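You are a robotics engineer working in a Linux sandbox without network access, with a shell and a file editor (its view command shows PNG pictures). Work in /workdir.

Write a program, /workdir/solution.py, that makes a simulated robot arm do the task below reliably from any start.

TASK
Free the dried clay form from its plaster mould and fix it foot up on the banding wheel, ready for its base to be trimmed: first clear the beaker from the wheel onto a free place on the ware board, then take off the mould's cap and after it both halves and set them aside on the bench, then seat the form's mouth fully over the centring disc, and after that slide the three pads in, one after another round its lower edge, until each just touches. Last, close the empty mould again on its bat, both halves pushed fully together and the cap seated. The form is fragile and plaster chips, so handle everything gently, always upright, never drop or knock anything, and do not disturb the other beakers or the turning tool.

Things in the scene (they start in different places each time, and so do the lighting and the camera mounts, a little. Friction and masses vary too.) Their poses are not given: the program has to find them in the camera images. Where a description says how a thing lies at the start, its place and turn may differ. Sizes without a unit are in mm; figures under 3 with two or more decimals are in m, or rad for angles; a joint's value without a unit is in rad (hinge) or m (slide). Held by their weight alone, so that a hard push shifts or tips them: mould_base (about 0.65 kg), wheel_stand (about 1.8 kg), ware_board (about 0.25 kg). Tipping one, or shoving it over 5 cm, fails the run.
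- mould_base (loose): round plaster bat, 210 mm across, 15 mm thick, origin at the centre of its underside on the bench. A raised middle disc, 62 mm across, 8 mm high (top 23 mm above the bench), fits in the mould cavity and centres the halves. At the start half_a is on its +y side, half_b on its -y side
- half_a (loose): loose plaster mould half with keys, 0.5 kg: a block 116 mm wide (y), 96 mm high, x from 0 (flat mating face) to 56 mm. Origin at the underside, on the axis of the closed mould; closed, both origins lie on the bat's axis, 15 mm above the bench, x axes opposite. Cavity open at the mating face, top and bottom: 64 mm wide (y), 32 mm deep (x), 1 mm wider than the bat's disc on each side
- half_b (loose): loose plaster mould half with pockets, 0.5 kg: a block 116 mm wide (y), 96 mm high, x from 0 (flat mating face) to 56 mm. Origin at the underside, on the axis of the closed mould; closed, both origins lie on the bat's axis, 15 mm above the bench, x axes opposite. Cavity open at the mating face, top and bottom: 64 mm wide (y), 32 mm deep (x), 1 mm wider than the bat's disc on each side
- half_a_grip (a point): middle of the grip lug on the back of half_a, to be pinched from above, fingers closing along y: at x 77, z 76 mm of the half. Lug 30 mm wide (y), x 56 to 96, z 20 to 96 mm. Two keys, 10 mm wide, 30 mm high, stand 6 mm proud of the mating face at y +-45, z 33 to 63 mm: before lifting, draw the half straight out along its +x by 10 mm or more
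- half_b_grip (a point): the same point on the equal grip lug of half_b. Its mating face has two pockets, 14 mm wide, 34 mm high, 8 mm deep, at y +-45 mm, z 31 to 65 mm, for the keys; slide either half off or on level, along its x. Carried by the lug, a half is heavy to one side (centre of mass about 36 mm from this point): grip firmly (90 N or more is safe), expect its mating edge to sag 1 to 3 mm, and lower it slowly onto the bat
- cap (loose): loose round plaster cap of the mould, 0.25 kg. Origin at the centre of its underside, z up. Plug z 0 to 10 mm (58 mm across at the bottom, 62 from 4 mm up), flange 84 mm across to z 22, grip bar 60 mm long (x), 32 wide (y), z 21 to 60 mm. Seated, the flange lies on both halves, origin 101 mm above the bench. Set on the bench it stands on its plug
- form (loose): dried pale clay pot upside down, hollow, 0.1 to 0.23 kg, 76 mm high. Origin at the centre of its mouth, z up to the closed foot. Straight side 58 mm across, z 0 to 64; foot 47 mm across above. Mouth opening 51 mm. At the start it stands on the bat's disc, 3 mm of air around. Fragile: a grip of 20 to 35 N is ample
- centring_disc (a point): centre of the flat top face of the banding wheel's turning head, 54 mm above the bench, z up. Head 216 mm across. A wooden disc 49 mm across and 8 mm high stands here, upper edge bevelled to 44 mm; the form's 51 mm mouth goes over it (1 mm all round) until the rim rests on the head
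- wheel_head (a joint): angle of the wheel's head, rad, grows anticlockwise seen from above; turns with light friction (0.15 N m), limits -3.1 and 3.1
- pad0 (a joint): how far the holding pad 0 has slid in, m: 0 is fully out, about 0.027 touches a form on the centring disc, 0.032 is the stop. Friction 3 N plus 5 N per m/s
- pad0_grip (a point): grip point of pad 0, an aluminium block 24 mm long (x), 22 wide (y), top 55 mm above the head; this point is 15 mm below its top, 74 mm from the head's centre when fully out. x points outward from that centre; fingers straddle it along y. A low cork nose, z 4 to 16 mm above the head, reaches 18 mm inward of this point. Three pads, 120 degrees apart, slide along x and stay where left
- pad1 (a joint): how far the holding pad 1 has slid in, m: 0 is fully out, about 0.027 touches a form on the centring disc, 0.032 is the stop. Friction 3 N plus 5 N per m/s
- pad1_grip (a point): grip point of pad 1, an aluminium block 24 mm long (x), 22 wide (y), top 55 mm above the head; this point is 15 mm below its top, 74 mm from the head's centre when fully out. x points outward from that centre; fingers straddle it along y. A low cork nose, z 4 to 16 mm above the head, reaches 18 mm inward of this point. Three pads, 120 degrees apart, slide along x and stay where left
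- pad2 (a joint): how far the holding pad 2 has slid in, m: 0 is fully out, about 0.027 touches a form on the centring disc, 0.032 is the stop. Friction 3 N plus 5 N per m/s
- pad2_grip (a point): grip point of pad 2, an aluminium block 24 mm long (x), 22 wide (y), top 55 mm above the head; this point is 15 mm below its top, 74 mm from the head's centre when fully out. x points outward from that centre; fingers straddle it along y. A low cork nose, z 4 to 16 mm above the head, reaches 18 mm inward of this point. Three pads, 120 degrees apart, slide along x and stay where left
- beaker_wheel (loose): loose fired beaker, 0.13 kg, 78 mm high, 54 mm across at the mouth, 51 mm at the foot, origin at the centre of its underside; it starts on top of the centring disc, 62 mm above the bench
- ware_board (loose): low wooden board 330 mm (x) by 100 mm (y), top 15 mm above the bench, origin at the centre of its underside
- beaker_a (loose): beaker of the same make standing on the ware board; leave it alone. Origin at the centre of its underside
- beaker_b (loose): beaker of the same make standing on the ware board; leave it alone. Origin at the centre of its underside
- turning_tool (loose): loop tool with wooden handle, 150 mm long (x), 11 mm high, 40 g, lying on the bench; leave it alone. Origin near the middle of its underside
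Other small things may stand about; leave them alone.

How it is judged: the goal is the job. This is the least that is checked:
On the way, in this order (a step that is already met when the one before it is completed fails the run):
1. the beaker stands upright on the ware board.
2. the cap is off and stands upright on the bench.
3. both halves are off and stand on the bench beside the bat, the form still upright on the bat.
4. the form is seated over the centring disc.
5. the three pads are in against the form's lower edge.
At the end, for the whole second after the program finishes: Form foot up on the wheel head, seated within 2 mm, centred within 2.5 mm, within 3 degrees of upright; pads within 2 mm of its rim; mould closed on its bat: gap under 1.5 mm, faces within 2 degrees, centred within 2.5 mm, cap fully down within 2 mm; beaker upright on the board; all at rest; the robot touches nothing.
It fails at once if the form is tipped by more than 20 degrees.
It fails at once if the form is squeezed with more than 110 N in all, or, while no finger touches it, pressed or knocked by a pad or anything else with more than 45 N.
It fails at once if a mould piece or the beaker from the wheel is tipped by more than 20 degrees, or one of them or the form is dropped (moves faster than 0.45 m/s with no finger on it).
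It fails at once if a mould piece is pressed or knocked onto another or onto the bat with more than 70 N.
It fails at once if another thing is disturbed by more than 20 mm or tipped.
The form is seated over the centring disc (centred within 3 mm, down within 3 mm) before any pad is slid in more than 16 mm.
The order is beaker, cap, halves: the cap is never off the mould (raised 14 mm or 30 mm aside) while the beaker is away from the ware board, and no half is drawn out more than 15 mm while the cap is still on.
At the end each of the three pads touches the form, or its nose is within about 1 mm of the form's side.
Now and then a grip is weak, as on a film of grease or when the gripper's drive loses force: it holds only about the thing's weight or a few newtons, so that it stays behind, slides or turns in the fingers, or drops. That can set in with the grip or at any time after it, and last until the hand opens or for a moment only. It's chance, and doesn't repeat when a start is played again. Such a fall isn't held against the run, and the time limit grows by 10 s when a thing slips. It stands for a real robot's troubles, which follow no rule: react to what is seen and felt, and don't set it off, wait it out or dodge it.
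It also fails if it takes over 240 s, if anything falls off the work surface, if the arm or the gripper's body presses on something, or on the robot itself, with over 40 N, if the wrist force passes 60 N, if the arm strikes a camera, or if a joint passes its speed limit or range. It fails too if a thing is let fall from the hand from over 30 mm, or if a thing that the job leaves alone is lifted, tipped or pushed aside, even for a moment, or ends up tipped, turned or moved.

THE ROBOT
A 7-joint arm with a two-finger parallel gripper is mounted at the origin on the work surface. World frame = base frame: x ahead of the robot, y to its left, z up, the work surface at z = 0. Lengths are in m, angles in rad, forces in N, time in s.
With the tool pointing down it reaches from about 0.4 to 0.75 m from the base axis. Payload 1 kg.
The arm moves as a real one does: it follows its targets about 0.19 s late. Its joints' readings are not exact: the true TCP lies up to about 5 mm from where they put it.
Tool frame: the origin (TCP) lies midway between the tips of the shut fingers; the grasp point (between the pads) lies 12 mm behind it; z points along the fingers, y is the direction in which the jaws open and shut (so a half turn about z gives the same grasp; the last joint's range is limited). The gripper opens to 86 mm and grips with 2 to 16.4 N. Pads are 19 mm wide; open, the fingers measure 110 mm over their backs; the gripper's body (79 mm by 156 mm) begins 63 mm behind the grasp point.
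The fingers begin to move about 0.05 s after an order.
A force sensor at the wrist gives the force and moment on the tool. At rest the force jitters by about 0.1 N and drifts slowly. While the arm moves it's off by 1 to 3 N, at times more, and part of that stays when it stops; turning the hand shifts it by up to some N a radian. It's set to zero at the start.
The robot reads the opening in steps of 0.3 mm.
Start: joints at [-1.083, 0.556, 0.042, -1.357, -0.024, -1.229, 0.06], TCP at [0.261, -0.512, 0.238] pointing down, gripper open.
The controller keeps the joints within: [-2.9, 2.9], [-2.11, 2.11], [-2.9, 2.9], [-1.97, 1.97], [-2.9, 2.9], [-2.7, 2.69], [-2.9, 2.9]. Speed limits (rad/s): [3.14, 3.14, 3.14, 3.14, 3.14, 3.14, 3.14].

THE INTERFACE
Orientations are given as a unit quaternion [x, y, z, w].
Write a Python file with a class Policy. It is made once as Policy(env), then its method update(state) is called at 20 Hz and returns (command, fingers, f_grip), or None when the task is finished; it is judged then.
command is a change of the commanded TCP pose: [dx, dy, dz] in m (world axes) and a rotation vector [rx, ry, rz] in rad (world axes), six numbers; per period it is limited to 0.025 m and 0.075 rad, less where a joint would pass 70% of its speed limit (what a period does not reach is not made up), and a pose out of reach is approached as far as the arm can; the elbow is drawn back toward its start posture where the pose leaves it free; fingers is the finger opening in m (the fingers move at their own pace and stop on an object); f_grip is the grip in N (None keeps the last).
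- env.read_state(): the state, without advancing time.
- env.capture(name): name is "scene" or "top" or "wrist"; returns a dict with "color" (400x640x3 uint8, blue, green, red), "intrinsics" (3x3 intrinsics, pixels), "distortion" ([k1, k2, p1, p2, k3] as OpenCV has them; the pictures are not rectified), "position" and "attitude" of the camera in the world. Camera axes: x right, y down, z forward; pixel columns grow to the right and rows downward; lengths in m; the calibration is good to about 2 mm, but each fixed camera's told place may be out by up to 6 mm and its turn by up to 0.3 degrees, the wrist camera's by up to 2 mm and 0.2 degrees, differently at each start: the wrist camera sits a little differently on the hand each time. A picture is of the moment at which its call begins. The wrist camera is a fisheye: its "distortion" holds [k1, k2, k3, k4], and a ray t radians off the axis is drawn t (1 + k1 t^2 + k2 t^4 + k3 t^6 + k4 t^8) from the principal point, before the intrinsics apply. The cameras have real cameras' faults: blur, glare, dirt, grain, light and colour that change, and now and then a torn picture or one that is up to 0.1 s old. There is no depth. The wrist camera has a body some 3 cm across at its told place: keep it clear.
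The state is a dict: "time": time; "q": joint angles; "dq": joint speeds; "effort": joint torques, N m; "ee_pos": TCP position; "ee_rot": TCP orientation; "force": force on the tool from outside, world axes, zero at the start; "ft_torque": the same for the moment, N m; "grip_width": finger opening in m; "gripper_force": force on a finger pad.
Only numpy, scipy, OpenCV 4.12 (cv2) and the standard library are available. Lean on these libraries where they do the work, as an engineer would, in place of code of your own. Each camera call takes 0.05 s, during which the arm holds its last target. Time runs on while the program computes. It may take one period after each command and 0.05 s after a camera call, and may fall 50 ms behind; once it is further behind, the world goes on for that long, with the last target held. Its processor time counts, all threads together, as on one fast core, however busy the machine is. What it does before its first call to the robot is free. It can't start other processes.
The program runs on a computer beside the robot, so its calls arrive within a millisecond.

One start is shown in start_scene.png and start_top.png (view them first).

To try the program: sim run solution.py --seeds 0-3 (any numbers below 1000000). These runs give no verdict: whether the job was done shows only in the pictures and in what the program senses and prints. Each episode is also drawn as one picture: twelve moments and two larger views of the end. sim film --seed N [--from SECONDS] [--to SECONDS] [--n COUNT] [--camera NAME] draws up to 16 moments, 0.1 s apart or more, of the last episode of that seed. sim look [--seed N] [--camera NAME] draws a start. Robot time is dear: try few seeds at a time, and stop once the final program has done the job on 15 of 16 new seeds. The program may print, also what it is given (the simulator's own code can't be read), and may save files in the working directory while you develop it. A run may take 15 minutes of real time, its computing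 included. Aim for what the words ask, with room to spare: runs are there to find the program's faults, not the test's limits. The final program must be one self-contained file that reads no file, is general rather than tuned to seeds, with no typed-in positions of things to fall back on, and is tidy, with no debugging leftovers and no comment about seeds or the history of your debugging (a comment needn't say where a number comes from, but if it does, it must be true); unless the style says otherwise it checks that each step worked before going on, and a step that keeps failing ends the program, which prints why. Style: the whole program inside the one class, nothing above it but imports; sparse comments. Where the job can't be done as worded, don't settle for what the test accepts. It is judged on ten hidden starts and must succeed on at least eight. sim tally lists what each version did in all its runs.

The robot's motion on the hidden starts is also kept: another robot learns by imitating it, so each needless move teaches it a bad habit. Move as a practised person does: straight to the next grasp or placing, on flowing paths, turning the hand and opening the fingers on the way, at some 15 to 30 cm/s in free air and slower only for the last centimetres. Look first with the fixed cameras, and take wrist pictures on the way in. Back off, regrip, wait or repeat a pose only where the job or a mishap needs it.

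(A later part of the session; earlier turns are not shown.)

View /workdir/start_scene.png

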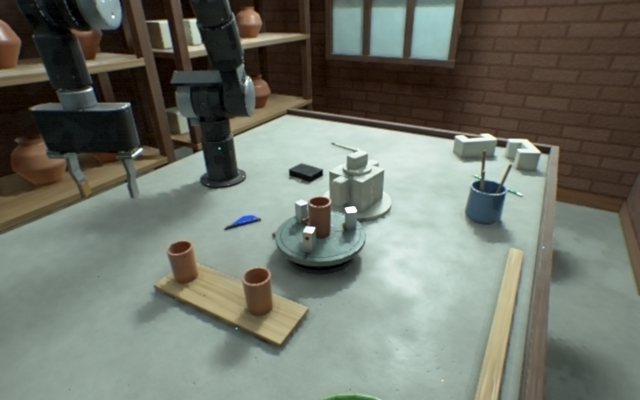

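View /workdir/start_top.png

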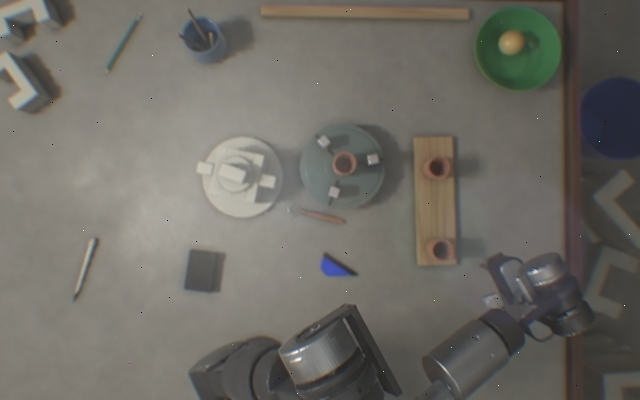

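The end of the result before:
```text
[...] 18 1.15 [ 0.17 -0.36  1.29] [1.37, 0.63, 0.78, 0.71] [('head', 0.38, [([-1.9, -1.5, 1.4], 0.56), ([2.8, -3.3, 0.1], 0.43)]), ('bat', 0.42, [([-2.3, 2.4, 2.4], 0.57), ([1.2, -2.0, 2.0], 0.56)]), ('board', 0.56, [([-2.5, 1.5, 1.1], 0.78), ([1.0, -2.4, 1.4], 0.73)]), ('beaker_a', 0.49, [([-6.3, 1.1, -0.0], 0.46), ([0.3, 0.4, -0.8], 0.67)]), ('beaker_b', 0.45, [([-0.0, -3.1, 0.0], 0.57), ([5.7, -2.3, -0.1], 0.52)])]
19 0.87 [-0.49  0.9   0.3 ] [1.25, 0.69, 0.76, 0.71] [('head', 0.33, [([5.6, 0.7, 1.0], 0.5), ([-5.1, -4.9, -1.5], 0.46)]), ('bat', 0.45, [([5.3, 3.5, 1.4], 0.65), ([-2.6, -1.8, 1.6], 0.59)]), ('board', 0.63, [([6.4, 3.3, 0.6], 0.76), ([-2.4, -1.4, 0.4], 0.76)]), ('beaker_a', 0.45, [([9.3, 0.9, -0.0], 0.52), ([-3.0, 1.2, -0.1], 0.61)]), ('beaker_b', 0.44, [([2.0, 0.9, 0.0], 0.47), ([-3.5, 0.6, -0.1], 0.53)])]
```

View /workdir/pics/b.png

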